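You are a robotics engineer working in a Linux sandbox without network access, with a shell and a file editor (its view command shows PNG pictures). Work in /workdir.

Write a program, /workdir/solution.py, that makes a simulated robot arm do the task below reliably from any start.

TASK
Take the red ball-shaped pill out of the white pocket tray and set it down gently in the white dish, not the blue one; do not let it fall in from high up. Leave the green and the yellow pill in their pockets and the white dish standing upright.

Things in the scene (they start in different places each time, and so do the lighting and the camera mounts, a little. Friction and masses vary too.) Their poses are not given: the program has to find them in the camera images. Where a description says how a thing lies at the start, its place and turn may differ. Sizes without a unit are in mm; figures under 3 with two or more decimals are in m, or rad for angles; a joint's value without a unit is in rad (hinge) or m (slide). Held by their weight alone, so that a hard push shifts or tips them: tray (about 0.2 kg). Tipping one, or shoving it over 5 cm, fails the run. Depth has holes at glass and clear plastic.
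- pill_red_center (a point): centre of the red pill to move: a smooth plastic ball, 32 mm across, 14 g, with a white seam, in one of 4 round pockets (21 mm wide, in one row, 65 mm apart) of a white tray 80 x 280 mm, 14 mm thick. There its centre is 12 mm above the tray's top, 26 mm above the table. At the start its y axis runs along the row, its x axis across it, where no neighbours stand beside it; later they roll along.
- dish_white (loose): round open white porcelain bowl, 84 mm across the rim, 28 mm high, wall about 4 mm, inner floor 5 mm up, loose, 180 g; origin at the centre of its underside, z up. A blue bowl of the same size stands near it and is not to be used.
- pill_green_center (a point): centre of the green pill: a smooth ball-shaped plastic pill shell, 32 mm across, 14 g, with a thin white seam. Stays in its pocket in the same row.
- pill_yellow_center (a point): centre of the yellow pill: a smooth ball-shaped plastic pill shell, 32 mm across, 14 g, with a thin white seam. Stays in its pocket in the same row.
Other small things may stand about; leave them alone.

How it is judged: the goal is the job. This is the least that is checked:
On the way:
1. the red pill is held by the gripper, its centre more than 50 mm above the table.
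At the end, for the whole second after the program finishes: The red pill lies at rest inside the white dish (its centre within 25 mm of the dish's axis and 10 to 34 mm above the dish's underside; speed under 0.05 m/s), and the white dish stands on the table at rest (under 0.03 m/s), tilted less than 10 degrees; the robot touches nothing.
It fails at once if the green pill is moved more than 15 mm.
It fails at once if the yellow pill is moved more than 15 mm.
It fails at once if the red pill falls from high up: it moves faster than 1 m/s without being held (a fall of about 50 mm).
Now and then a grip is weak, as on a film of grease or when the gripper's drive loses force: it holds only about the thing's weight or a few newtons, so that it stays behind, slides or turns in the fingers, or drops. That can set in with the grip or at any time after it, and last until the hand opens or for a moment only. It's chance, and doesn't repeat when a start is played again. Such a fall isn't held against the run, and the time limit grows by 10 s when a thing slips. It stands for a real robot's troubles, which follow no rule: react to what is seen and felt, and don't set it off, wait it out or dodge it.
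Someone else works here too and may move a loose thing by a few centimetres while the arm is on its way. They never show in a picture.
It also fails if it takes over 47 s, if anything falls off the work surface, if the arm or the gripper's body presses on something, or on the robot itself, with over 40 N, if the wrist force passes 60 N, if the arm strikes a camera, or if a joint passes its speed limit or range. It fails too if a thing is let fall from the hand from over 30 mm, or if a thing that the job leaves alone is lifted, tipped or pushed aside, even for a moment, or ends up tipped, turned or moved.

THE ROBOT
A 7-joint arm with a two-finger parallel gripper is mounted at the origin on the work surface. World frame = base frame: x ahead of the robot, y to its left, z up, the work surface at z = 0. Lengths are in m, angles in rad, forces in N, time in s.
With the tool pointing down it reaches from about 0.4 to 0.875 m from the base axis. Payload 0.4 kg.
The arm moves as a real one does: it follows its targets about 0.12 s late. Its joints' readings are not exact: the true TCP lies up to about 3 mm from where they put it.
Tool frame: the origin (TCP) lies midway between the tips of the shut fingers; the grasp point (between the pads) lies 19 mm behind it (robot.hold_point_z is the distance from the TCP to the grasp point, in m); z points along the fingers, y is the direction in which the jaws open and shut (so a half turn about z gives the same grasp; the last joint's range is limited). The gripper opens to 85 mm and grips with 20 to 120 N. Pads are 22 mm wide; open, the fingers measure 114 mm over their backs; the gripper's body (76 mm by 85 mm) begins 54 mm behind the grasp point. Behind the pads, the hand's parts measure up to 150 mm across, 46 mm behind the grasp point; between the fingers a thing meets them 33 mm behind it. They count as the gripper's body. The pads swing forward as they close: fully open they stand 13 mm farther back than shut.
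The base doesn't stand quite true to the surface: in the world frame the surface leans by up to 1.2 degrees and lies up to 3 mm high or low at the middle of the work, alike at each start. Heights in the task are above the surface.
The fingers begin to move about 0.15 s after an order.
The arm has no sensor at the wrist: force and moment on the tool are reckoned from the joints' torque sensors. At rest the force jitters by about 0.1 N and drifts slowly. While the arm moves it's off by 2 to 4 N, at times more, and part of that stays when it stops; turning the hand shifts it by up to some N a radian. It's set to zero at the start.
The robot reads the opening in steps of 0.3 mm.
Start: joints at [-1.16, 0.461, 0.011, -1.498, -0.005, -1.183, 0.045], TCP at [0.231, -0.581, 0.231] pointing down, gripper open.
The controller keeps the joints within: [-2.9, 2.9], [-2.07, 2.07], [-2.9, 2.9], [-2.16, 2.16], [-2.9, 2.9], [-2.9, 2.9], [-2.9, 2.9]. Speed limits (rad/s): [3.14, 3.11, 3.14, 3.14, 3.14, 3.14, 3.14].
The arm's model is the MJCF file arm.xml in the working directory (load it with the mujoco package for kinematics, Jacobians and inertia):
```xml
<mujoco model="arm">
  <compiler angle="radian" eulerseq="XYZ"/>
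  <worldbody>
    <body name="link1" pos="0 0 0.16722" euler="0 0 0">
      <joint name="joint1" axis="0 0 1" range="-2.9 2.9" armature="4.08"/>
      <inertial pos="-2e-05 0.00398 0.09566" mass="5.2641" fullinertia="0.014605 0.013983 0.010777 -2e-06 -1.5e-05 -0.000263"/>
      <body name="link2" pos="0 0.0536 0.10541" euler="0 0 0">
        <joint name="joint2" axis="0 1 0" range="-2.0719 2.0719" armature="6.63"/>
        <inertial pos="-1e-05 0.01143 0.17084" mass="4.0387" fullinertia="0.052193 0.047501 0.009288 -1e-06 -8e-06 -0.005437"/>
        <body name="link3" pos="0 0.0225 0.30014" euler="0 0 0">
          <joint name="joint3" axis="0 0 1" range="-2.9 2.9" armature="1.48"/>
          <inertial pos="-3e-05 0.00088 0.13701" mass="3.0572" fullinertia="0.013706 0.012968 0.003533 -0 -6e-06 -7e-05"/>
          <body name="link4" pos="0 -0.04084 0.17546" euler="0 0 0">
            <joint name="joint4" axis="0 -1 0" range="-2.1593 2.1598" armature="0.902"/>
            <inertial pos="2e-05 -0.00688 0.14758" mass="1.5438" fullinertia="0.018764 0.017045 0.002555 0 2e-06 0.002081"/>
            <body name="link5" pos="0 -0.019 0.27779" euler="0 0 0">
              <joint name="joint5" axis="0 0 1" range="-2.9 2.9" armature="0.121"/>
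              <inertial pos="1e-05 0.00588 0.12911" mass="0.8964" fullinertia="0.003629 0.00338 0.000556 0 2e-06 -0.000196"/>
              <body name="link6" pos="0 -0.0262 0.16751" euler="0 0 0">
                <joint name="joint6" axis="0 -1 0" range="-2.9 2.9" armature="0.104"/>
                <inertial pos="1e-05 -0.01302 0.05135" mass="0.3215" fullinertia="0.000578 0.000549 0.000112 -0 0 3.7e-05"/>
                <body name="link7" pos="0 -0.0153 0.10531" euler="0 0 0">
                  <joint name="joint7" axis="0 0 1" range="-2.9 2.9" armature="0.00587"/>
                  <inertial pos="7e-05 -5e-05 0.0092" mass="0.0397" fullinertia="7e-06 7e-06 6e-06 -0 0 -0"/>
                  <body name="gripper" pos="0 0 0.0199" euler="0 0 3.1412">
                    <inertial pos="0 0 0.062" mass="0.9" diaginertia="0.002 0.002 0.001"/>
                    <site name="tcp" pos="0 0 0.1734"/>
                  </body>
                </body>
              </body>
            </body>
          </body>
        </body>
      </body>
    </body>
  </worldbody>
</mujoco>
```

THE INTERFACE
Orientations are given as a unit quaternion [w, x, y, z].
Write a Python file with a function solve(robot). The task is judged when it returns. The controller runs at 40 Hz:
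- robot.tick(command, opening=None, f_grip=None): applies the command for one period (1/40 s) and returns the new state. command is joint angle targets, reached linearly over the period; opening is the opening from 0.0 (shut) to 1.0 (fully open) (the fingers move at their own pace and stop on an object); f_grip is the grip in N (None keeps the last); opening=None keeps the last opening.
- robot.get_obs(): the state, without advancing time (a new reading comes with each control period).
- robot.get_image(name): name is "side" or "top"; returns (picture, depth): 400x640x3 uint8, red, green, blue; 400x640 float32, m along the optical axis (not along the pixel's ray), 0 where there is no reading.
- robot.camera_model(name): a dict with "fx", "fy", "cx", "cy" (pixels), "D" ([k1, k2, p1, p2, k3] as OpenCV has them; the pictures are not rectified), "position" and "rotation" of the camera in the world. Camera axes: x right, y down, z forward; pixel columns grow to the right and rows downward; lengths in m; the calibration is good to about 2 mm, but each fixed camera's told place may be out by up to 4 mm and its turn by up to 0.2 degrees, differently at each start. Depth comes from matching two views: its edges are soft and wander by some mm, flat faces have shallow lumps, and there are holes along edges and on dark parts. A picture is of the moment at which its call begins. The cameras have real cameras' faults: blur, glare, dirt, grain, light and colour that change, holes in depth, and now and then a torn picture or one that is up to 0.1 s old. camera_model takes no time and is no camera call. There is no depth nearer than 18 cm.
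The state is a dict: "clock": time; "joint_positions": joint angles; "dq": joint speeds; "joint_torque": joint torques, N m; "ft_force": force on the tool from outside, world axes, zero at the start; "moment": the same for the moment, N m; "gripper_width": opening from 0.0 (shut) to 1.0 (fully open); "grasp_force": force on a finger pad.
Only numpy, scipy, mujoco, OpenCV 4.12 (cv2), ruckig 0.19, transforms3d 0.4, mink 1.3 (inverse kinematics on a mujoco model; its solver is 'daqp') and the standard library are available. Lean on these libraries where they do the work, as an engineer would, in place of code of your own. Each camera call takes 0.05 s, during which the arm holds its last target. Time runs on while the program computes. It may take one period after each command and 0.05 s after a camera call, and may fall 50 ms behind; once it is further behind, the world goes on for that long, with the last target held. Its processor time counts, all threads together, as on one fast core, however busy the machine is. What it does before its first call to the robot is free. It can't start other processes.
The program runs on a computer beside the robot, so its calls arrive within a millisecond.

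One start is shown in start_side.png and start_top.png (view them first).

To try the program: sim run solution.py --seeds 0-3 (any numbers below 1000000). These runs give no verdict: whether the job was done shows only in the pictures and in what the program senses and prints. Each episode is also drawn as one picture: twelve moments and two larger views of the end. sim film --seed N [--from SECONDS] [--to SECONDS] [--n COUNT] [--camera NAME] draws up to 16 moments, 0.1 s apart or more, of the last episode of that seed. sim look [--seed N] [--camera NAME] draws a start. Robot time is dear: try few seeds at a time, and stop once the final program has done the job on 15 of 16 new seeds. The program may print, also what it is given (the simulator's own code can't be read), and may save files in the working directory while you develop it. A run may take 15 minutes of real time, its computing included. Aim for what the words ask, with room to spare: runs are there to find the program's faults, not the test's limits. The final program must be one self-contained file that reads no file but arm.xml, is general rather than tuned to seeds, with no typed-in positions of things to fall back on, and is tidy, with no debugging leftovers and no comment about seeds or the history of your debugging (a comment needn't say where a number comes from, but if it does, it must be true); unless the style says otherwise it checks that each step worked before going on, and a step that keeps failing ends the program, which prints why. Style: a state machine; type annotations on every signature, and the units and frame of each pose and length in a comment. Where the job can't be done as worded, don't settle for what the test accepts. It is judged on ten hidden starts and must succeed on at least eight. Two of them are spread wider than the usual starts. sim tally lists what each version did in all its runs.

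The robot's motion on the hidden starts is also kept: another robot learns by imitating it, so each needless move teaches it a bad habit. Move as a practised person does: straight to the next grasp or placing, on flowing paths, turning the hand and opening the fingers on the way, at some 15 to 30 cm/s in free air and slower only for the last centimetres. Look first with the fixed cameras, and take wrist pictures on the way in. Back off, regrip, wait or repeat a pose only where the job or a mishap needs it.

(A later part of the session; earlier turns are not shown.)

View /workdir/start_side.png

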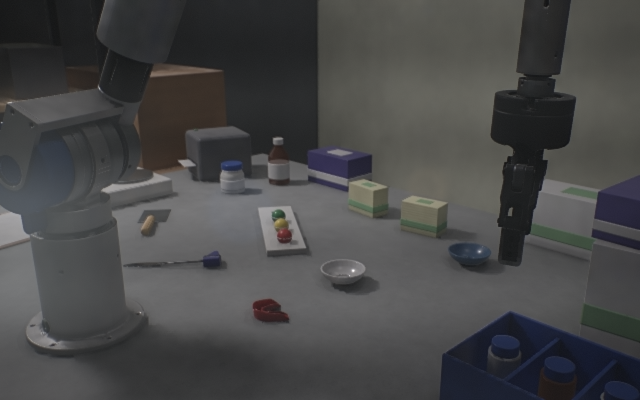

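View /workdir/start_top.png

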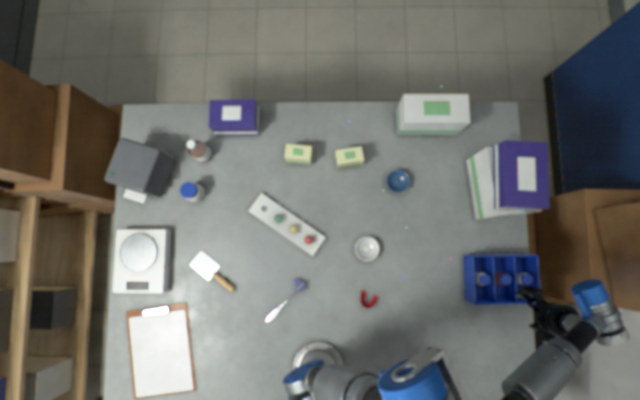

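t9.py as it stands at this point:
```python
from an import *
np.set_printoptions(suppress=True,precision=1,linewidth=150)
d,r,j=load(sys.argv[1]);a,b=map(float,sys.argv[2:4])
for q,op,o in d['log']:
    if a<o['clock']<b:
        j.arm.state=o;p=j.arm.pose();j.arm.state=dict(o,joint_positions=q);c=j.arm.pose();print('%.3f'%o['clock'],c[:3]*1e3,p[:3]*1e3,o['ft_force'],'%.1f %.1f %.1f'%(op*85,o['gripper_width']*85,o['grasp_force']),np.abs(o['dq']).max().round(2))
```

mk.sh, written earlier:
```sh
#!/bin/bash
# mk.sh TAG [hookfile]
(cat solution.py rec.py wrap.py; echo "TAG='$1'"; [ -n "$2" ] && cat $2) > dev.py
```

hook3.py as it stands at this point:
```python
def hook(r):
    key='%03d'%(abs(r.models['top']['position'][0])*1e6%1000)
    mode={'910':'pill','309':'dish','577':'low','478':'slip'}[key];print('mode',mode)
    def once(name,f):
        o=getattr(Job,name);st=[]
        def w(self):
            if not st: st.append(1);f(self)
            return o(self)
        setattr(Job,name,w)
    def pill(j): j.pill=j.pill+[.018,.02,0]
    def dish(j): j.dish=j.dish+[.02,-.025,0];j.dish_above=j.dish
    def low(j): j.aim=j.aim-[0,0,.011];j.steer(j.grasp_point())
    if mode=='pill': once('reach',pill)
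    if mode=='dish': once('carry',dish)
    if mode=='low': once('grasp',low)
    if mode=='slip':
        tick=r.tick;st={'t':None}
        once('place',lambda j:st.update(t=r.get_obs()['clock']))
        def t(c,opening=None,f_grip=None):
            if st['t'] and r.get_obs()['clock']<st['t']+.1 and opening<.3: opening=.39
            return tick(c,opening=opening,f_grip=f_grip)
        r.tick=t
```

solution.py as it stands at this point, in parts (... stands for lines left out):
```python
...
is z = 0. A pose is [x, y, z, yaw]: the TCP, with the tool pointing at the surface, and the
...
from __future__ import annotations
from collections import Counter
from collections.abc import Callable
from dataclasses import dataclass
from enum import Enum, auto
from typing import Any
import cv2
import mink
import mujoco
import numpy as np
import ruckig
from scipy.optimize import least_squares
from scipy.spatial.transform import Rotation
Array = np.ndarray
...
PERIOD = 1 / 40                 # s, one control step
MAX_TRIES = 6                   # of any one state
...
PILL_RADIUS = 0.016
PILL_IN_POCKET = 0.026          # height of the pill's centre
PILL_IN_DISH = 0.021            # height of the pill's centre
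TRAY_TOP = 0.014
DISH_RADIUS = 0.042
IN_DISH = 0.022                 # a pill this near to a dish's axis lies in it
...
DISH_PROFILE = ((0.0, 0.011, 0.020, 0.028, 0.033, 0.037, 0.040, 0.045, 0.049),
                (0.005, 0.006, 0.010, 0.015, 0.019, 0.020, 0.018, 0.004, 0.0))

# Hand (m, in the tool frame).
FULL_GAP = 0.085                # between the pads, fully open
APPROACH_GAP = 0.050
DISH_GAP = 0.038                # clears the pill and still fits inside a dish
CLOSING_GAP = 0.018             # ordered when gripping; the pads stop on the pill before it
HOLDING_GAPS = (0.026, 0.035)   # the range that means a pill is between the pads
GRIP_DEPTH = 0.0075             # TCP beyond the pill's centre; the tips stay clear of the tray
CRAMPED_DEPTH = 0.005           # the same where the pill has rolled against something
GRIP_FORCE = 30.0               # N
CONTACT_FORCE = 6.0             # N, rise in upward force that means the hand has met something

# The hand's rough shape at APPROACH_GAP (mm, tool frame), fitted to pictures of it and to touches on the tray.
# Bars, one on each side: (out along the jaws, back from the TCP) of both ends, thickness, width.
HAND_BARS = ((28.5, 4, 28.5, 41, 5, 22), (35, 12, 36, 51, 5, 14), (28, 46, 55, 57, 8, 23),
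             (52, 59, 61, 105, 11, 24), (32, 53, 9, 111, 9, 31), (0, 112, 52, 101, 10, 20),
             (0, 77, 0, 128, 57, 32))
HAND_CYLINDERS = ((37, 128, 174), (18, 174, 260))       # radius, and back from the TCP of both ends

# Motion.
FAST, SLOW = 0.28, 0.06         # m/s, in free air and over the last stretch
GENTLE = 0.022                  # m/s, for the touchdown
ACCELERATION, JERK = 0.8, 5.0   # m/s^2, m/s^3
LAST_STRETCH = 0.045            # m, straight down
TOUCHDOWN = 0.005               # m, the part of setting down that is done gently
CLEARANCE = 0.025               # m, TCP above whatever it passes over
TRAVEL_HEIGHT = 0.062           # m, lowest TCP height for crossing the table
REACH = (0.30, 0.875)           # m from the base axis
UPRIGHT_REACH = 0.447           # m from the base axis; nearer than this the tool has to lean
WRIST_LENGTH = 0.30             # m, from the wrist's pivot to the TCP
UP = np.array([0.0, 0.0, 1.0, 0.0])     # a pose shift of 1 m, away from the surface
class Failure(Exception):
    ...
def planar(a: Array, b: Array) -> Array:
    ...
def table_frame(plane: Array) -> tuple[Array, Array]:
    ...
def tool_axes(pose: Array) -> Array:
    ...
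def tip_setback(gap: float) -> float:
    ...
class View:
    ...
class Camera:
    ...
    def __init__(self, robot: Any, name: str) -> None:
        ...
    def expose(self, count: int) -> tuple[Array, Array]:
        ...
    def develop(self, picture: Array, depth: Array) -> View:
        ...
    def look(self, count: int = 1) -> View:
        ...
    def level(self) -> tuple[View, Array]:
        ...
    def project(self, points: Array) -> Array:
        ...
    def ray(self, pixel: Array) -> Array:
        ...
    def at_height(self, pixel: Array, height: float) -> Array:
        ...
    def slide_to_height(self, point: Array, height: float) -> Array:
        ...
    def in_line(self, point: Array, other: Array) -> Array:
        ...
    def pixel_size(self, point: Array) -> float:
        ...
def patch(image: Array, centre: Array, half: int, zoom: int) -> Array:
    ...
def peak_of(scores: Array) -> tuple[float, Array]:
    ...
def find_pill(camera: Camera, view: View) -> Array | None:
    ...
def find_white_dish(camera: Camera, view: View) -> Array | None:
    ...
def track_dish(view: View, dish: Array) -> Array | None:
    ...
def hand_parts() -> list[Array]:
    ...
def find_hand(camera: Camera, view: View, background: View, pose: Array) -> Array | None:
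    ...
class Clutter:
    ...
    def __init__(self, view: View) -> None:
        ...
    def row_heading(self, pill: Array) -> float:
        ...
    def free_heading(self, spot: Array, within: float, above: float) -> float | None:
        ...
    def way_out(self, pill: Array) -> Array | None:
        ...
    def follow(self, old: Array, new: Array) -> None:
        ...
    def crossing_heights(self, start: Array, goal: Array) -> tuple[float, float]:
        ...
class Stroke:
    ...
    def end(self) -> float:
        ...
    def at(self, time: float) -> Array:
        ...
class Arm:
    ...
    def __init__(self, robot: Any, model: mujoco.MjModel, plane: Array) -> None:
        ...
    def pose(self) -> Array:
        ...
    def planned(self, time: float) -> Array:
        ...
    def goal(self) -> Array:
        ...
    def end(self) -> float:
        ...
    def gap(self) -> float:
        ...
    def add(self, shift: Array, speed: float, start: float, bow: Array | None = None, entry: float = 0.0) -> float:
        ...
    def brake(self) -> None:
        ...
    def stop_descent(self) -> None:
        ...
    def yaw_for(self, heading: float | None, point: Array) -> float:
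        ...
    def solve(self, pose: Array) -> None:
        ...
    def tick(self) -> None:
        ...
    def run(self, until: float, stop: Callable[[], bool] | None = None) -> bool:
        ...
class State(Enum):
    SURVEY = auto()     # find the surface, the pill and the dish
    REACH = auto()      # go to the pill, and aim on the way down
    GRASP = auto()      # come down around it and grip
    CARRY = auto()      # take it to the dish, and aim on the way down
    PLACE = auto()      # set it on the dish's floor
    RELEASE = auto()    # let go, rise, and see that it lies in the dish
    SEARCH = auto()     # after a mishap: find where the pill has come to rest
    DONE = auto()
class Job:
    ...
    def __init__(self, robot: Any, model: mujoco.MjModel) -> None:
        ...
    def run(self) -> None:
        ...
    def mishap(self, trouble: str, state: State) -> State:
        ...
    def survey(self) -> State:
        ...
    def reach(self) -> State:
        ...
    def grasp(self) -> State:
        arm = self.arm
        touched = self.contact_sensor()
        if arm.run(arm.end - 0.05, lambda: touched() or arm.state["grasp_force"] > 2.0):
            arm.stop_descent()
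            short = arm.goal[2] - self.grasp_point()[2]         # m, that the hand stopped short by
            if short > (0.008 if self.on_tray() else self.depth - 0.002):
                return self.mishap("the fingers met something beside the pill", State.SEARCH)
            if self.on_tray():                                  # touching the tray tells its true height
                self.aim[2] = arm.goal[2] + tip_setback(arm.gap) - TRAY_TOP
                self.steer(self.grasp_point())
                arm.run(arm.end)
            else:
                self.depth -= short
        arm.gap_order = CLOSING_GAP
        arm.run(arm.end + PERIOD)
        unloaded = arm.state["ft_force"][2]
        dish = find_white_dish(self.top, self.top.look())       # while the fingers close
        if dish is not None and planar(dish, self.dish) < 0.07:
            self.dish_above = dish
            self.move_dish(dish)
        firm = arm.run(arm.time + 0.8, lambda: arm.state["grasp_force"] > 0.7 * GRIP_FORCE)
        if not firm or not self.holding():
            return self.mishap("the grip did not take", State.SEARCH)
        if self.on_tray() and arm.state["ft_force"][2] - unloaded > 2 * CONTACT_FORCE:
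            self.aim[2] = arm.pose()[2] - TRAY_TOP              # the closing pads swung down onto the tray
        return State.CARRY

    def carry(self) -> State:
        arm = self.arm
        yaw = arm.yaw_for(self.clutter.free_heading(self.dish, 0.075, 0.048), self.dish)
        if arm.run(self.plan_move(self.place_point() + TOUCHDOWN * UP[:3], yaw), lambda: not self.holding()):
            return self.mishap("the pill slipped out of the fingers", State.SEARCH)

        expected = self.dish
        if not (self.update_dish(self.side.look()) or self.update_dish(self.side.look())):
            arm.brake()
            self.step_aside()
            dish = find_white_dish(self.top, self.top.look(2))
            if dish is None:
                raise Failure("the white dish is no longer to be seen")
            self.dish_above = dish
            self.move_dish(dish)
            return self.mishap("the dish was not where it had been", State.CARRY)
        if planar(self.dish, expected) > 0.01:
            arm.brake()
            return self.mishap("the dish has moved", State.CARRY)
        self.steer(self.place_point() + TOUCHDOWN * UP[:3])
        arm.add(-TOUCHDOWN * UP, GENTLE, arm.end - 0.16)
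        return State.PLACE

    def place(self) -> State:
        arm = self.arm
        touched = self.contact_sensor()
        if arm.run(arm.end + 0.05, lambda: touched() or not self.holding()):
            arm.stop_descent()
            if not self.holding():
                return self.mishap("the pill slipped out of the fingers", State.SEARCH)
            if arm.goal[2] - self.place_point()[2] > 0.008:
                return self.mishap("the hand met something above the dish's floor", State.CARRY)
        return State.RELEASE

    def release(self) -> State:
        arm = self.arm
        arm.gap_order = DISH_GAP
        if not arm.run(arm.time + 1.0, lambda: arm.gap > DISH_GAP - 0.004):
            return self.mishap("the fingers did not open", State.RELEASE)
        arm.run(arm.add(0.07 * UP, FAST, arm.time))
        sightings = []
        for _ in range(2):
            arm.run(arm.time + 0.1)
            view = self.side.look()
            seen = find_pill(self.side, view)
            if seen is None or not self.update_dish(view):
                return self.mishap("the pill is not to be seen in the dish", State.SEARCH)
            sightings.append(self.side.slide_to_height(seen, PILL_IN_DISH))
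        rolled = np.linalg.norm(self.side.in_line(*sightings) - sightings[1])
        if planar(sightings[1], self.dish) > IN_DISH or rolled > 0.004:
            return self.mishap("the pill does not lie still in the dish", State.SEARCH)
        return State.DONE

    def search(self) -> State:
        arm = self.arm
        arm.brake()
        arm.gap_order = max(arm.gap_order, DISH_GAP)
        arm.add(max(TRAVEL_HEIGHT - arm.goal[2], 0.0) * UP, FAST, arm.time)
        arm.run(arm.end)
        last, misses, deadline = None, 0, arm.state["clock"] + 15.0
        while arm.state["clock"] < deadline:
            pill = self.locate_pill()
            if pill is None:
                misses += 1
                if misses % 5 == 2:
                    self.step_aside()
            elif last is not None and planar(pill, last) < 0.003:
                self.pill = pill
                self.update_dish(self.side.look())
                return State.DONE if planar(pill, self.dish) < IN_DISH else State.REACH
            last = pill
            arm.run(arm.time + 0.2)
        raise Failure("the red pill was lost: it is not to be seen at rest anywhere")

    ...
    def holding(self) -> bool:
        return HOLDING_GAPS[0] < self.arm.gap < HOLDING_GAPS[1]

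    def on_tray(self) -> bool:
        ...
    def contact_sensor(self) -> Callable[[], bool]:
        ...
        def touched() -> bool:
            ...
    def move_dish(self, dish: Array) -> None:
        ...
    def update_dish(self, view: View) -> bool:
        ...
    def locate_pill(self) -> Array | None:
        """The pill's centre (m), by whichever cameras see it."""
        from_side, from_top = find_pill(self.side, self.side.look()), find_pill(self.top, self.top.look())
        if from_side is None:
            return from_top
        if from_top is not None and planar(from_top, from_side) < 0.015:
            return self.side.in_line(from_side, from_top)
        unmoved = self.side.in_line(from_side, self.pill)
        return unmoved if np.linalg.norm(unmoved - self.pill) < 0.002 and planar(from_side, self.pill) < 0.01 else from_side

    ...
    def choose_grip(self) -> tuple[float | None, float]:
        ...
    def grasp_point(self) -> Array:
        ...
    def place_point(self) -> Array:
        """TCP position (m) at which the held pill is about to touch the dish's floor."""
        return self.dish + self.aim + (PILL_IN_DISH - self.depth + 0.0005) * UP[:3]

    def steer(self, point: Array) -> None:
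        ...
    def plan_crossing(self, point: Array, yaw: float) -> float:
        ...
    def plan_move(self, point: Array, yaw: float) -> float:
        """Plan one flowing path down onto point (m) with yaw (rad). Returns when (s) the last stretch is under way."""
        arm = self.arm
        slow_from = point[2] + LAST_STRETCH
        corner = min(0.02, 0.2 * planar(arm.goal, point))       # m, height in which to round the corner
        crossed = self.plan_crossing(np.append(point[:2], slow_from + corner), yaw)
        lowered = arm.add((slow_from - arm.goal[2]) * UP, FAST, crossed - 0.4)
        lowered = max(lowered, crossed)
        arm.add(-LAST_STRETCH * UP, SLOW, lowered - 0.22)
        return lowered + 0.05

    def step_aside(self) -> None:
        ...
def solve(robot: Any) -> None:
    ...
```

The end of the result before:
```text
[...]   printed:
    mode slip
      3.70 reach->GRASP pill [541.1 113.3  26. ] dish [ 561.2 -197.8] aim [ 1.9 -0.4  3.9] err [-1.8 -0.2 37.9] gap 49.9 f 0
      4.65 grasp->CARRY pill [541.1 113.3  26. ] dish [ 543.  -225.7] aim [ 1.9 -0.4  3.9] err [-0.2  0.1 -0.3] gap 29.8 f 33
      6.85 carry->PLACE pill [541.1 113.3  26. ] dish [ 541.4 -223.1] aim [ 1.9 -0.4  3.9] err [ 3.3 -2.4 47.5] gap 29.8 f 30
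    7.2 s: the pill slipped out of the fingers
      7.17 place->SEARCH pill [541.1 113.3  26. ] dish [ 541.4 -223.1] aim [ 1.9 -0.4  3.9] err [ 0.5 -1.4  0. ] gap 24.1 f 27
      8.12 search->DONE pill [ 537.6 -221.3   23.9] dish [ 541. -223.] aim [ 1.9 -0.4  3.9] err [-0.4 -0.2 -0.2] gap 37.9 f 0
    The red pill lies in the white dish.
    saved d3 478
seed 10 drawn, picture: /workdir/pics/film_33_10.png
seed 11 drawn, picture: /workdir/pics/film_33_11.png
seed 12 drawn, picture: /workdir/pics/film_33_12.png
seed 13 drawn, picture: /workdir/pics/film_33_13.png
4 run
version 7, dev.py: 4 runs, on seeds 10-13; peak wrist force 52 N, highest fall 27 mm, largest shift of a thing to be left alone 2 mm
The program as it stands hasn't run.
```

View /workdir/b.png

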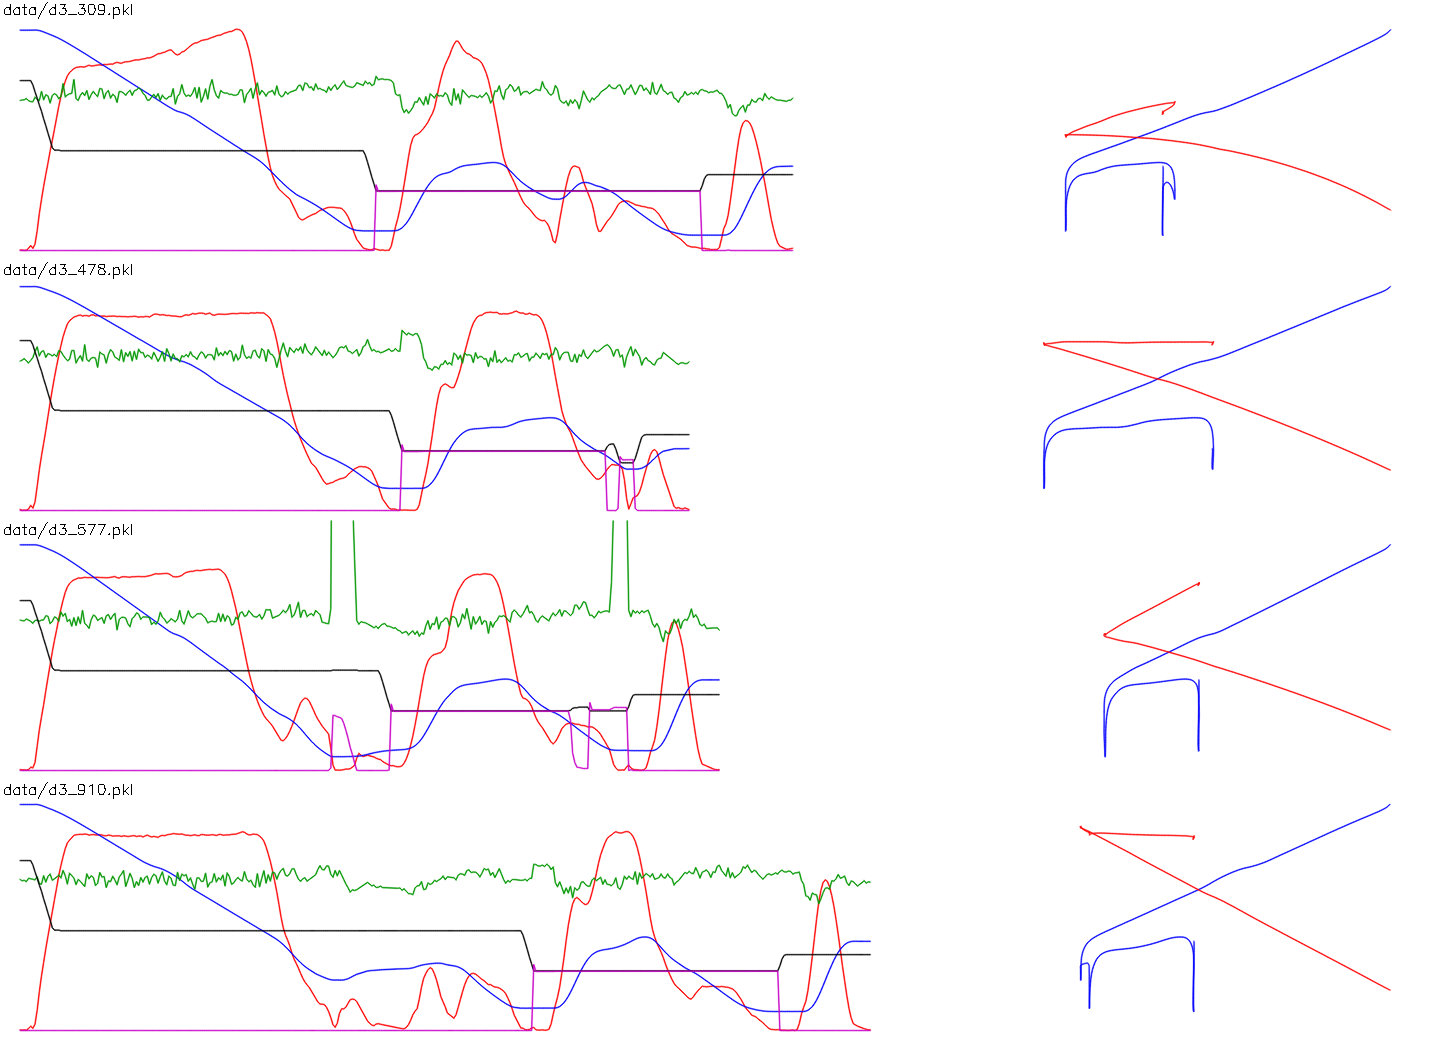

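```bash
cd /workdir; python t9.py data/d3_577.pkl 3.6 3.95; echo; python t9.py data/d3_577.pkl 6.45 7.2; echo;  python t9.py data/d3_478.pkl 6.95 7.45
```

```text
3.625 [466.5 -10.2  19.4] [466.3  -8.   27. ] [-0.9  1.2  0.6] 50.0 49.9 0.0 0.18
3.650 [466.5 -10.2  17.9] [466.5  -8.2  24.9] [-0.9  1.6  1.3] 50.0 49.9 0.0 0.16
3.675 [466.5 -10.2  16.4] [466.6  -8.4  23.1] [-0.5  1.   1. ] 50.0 49.9 0.0 0.16
3.700 [466.5 -10.2  14.9] [466.6  -8.5  21.3] [-0.5  0.5  0.7] 50.0 49.9 0.0 0.15
3.725 [466.5 -10.2  13.6] [466.6  -8.7  19.7] [-0.3  0.8 -0.2] 50.0 49.9 0.0 0.14
3.750 [466.5 -10.2  12.4] [466.6  -8.8  18.1] [-1.2  1.7 -0.3] 50.0 49.9 0.0 0.14
3.775 [466.5 -10.2  11.6] [466.6  -9.   16.7] [-1.1  1.2 -0.4] 50.0 49.9 0.0 0.13
3.800 [466.5 -10.2  11. ] [466.6  -9.1  15.3] [-1.7  0.8 -0.4] 50.0 49.9 0.0 0.12
3.825 [466.5 -10.2  10.7] [466.5  -9.2  14.1] [-2.4  1.   1.5] 50.0 49.9 1.3 0.11
3.850 [466.5 -10.2  10.6] [466.6  -9.3  13.8] [-9.8  6.3 54.8] 50.0 50.2 27.6 0.02
3.875 [466.5 -10.2  13.8] [466.7  -9.3  13.8] [-11.6   6.5  55.2] 50.0 50.2 27.4 0.02
3.900 [466.5 -10.2  13.9] [466.7  -9.2  13.8] [-11.8   6.5  54.2] 50.0 50.2 26.9 0.0
3.925 [466.5 -10.2  14.1] [466.6  -9.3  13.8] [-11.6   6.3  53.4] 50.0 50.2 26.6 0.0

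6.475 [ 592.2 -196.4   46.9] [ 595.1 -197.4   55.1] [-0.2  0.6  1.4] 18.0 29.8 29.6 0.1
6.500 [ 592.2 -196.4   45.4] [ 594.8 -197.4   53.7] [-1.8  0.5  0.6] 18.0 29.8 29.6 0.11
6.525 [ 592.2 -196.4   43.9] [ 594.5 -197.2   52.1] [-1.1 -0.1  1.2] 18.0 29.8 29.6 0.11
6.550 [ 592.2 -196.4   42.4] [ 594.2 -197.1   50.6] [-1.9  0.1  1.2] 18.0 29.8 29.6 0.11
6.575 [ 592.2 -196.4   40.9] [ 593.8 -197.    48.9] [-1.1  0.6  0.9] 18.0 29.8 29.6 0.11
6.600 [ 592.2 -196.4   39.4] [ 593.5 -196.9   47.3] [-1.  -0.4  0.6] 18.0 30.1 25.1 0.11
6.625 [ 592.2 -196.4   37.9] [ 593.3 -196.9   45.6] [-0.9  0.6  0.9] 18.0 31.0 8.7 0.11
6.650 [ 592.2 -196.4   36.4] [ 593.1 -196.8   43.9] [-1.3  0.5  1.9] 18.0 31.4 4.0 0.11
6.675 [ 592.2 -196.4   34.9] [ 592.9 -196.7   42.3] [-1.1  0.4  1.9] 18.0 31.4 1.6 0.11
6.700 [ 592.2 -196.4   33.4] [ 592.8 -196.7   40.7] [-1.   0.5  1.4] 18.0 31.7 1.5 0.11
6.725 [ 592.2 -196.4   31.9] [ 592.7 -196.7   39. ] [-0.9  1.   1.8] 18.0 31.7 1.2 0.11
6.750 [ 592.2 -196.4   30.4] [ 592.6 -196.6   37.4] [-0.8  1.1  2.3] 18.0 31.7 1.0 0.11
6.775 [ 592.2 -196.4   28.9] [ 592.5 -196.6   35.8] [-1.3  0.7  2.2] 18.0 31.7 1.0 0.11
6.800 [ 592.2 -196.4   27.4] [ 592.5 -196.6   34.3] [-0.1  0.9  1.3] 18.0 31.7 1.0 0.11
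6.825 [ 592.2 -196.4   26. ] [ 592.5 -196.6   32.7] [-0.7  0.6  0.6] 18.0 29.8 33.9 0.1
6.850 [ 592.2 -196.4   24.7] [ 592.4 -196.6   31.2] [-0.8  1.5  0.6] 18.0 29.8 30.3 0.1
6.875 [ 592.2 -196.4   23.5] [ 592.3 -196.6   29.6] [-1.7  0.8  0.3] 18.0 29.8 30.3 0.1
6.900 [ 592.2 -196.4   22.6] [ 592.3 -196.6   28.1] [-1.1  1.3  0.7] 18.0 29.8 30.3 0.09
6.925 [ 592.2 -196.4   21.8] [ 592.2 -196.5   26.7] [-0.3  1.2  1.2] 18.0 29.8 30.3 0.09
6.950 [ 592.2 -196.4   21.1] [ 592.2 -196.5   25.4] [0.2 1.4 1. ] 18.0 29.8 30.3 0.08
6.975 [ 592.2 -196.4   20.4] [ 592.1 -196.5   24.2] [0.3 1.4 1.1] 18.0 29.8 30.3 0.07
7.000 [ 592.2 -196.4   19.9] [ 592.  -196.4   23.1] [0.2 1.8 1.2] 18.0 29.8 30.3 0.07
7.025 [ 592.2 -196.4   19.3] [ 592.  -196.5   22.1] [0.1 1.5 1.2] 18.0 29.8 30.3 0.06
7.050 [ 592.2 -196.4   18.8] [ 592.  -196.4   21.3] [0.1 1.7 1.1] 18.0 29.8 30.3 0.05
7.075 [ 592.2 -196.4   18.2] [ 592.  -196.4   20.6] [-1.4  1.8  4.8] 18.0 29.8 30.9 0.03
7.100 [ 592.2 -196.4   17.7] [ 592.  -196.6   20.3] [-2.3  2.  14.4] 18.0 29.8 31.4 0.02
7.125 [ 592.2 -196.4   20.3] [ 592.  -196.7   20.2] [-2.7  2.5 17.4] 38.0 29.8 31.6 0.01
7.150 [ 592.2 -196.4   20.3] [ 592.  -196.7   20.2] [-2.9  2.2 16.3] 38.0 29.8 31.5 0.0
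7.175 [ 592.2 -196.4   20.3] [ 592.  -196.7   20.2] [-2.9  2.1 16.5] 38.0 29.8 31.5 0.0

6.975 [ 544.2 -225.    49.7] [ 546.6 -225.9   56.8] [1.5 1.  1.6] 18.0 29.8 29.6 0.1
7.000 [ 543.9 -224.5   48.2] [ 546.4 -225.9   55.5] [1.9 1.1 1.8] 18.0 29.8 29.6 0.11
7.025 [ 543.6 -224.    46.7] [ 546.2 -225.8   54.1] [2.8 1.5 2. ] 18.0 32.0 0.0 0.12
7.050 [ 543.4 -223.7   45.2] [ 545.7 -225.6   52.7] [3.2 0.6 1.8] 18.0 32.9 0.0 0.12
7.075 [ 543.3 -223.5   43.7] [ 545.3 -225.5   51.2] [3.1 2.  1.3] 18.0 33.2 0.0 0.13
7.100 [ 543.2 -223.5   42.2] [ 544.8 -225.3   49.6] [2.8 1.7 0.5] 18.0 33.2 0.0 0.12
7.125 [ 543.2 -223.5   40.7] [ 544.4 -225.1   48. ] [2.7 1.2 1.3] 18.0 30.7 0.0 0.12
7.150 [ 543.2 -223.5   39.2] [ 544.  -224.9   46.4] [2.1 1.3 1.4] 18.0 27.3 0.9 0.13
7.175 [ 543.2 -223.5   37.7] [ 543.7 -224.8   44.9] [2.2 0.6 0.4] 18.0 24.1 26.9 0.12
7.200 [ 543.2 -223.5   44.9] [ 543.4 -224.7   43.3] [1.8 0.9 0.7] 38.0 23.8 25.4 0.11
7.225 [ 543.2 -223.5   45. ] [ 543.  -224.5   42. ] [ 1.6  1.1 -0.8] 38.0 23.8 25.3 0.05
7.250 [ 543.2 -223.5   45.2] [ 542.5 -224.4   41.4] [1.2 1.1 0.4] 38.0 23.8 25.3 0.01
7.275 [ 543.2 -223.5   45.7] [ 542.5 -224.4   41.4] [1.5 1.1 1.1] 38.0 23.8 25.4 0.01
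7.300 [ 543.2 -223.5   46.5] [ 542.5 -224.4   41.4] [2.6 1.1 1.7] 38.0 23.8 25.4 0.03
7.325 [ 543.2 -223.5   47.6] [ 542.1 -224.2   41.3] [1.8 1.2 0.6] 38.0 23.8 25.4 0.06
7.350 [ 543.2 -223.5   49.1] [ 541.6 -224.1   41.4] [2.1 1.1 1.4] 38.0 26.0 1.1 0.06
7.375 [ 543.2 -223.5   50.7] [ 541.1 -223.9   41.4] [2.  1.1 0.9] 38.0 29.5 0.0 0.08
7.400 [ 543.2 -223.5   52.4] [ 540.7 -223.8   41.7] [2.3 1.2 0.5] 38.0 33.2 0.0 0.09
7.425 [ 543.2 -223.5   54.2] [ 540.2 -223.6   42.3] [ 2.2  1.3 -0.6] 38.0 36.7 0.0 0.1
```

```bash
cd /workdir; python - <<'E'
s=open('solution.py').read()
def rep(a,b):
    global s
    assert s.count(a)==1,(s.count(a),a)
    s=s.replace(a,b)
def between(a,b,new):
    global s
    i=s.index(a);j=s.index(b,i);s=s[:i]+new+s[j:]
between('CLOSING_GAP =','GRIP_DEPTH =','''CLOSING_GAP = 0.016             # ordered when gripping; the pads reach it only if they are empty
GRIP_GAPS = (0.0285, 0.035)     # the range with the pill's middle between the pads
PAD_GIVE = 0.0011               # each pad yields this much at GRIP_FORCE
''')
rep('GENTLE = 0.022 ','GENTLE = 0.024 ')
rep('''TOUCHDOWN = 0.005               # m, the part of setting down that is done gently''','''TOUCHDOWN = 0.010               # m, the end of the last stretch, where contact may come early''')
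rep('''        arm.add(-LAST_STRETCH * UP, SLOW, lowered - 0.22)
''','''        near = arm.add((TOUCHDOWN - LAST_STRETCH) * UP, SLOW, lowered - 0.22)
        arm.add(-TOUCHDOWN * UP, GENTLE, near - 0.16)
''')
rep('self.plan_move(self.place_point() + TOUCHDOWN * UP[:3], yaw)','self.plan_move(self.place_point(), yaw)')
rep('''        self.steer(self.place_point() + TOUCHDOWN * UP[:3])
        arm.add(-TOUCHDOWN * UP, GENTLE, arm.end - 0.16)
''','''        self.steer(self.place_point())
''')
rep('arm.run(arm.end - 0.05, lambda','arm.run(arm.end - 0.15, lambda')
rep('if not firm or not self.holding():','if not firm or not GRIP_GAPS[0] < arm.gap < GRIP_GAPS[1]:')
rep('''        return HOLDING_GAPS[0] < self.arm.gap < HOLDING_GAPS[1]
''','''        """Whether the pill is in the hand, if only by the fingertips."""
        return self.arm.gap > CLOSING_GAP + 0.003

    def held_height(self) -> float:
        """Height (m) of the held pill's centre above the TCP. A narrow gap means it has slid past the tips."""
        if self.arm.gap > GRIP_GAPS[0]:
            return self.depth
        return -np.sqrt(PILL_RADIUS ** 2 - (self.arm.gap / 2 + PAD_GIVE) ** 2)
''')
rep('(PILL_IN_DISH - self.depth + 0.0005)','(PILL_IN_DISH - self.held_height() + 0.0005)')
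between('    def place(self)','    def release(self)','''    def place(self) -> State:
        arm = self.arm
        touched, height = self.contact_sensor(), self.held_height()
        if arm.run(arm.end + 0.05, lambda: touched() or self.held_height() < height - 0.004 or not self.holding()):
            arm.stop_descent()
            if arm.run(arm.time + 0.1, lambda: not self.holding()):
                return self.mishap("the pill slipped out of the fingers", State.SEARCH)
            if arm.goal[2] - self.place_point()[2] > 0.009:
                return self.mishap("setting down was cut short above the dish's floor", State.CARRY)
        return State.RELEASE

''')
rep('''        unmoved = self.side.in_line(from_side, self.pill)
        return unmoved if np.linalg.norm(unmoved - self.pill) < 0.002 and planar(from_side, self.pill) < 0.01 else from_side
''','''        former = self.side.in_line(from_side, self.pill)        # better than depth, if the pill has not moved
        unmoved = np.linalg.norm(former - self.pill) < 0.002 and planar(from_side, self.pill) < 0.01
        return former if unmoved else from_side
''')
rep('''        return State.DONE

    def search''','''        return State.DONE

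    def search''')
rep('unloaded = arm.state["ft_force"][2]\n','unloaded = arm.state["ft_force"][2]                     # N, upward\n')
open('solution.py','w').write(s)
E
sed -i "s/{'910':'pill','309':'dish','577':'low','478':'slip'}/{'577':'low','478':'slip'}/" hook3.py
./mk.sh d4 hook3.py; sim run dev.py --seeds 12-13 | grep -v survey; sim tally | tail -2;  python an.py 'data/d4_*'
```

View /workdir/b.png

```text
seed 12: ran (12.27 s)
  peaks (forces smoothed over 0.04 s; joint_speed as a share of its limit): {'wrist_N': 55.77, 'joint_speed': 0.27}
  printed:
    mode low
      3.20 reach->GRASP pill [461.7  -6.8  26. ] dish [ 587.4 -194.2] aim [ 4.8 -3.4  3.1] err [-4.   2.8 39.6] gap 49.9 f 0
    4.2 s: the grip did not take
      4.22 grasp->SEARCH pill [461.7  -6.8  26. ] dish [ 587.4 -195.2] aim [ 4.8 -3.4 -7.9] err [1.1 0.3 3.6] gap 47.7 f 27
      5.38 search->REACH pill [462.   -7.   26.1] dish [ 587.  -193.6] aim [ 4.8 -3.4 -7.9] err [-0.7 -0.  -0.9] gap 37.9 f 0
      5.88 reach->GRASP pill [462.   -7.   26.1] dish [ 587.  -193.6] aim [ 5.3 -3.4  4.3] err [ 3.9  0.3 33.1] gap 49.9 f 0
      6.95 grasp->CARRY pill [462.   -7.   26.1] dish [ 586.  -194.2] aim [ 5.3 -3.4  4.3] err [-0.3 -0.2 -0.1] gap 29.8 f 33
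      8.72 carry->PLACE pill [462.   -7.   26.1] dish [ 586.1 -193.4] aim [ 5.3 -3.4  4.3] err [-0.3 -0.2 42.4] gap 29.8 f 30
      9.70 place->RELEASE pill [462.   -7.   26.1] dish [ 586.1 -193.4] aim [ 5.3 -3.4  4.3] err [-0.1 -0.2  0.4] gap 29.8 f 30
      10.97 release->DONE pill [462.   -7.   26.1] dish [ 587.1 -193.5] aim [ 5.3 -3.4  4.3] err [-0.3 -0.4  0.3] gap 37.9 f 0
    The red pill lies in the white dish.
    saved d4 577
seed 13: ran (9.97 s)
  peaks (forces smoothed over 0.04 s; joint_speed as a share of its limit): {'wrist_N': 2.21, 'joint_speed': 0.23}; upsets: ['dish_white was moved 32 mm at 1.7 s']
  printed:
    mode slip
      3.70 reach->GRASP pill [541.1 113.3  26. ] dish [ 561.2 -197.8] aim [ 1.9 -0.4  3.9] err [-1.8 -0.2 37.9] gap 49.9 f 0
      4.78 grasp->CARRY pill [541.1 113.3  26. ] dish [ 544.1 -225.8] aim [ 1.9 -0.4  3.9] err [-0.1  0.1 -0.1] gap 29.8 f 33
      6.97 carry->PLACE pill [541.1 113.3  26. ] dish [ 542.5 -223.2] aim [ 1.9 -0.4  3.9] err [ 3.1 -2.3 42.3] gap 29.8 f 30
      7.38 place->RELEASE pill [541.1 113.3  26. ] dish [ 542.5 -223.2] aim [ 1.9 -0.4  3.9] err [-0.7 -1.  -3.6] gap 25.7 f 27
      8.68 release->DONE pill [541.1 113.3  26. ] dish [ 541.5 -223.6] aim [ 1.9 -0.4  3.9] err [-0.4  0.   0.1] gap 37.9 f 0
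    The red pill lies in the white dish.
    saved d4 478
seed 12 drawn, picture: /workdir/pics/film_35_12.png
seed 13 drawn, picture: /workdir/pics/film_35_13.png
2 run
version 8, dev.py: 2 runs, on seeds 12-13; peak wrist force 56 N, highest fall 12 mm, largest shift of a thing to be left alone 2 mm
The program as it stands hasn't run.
```

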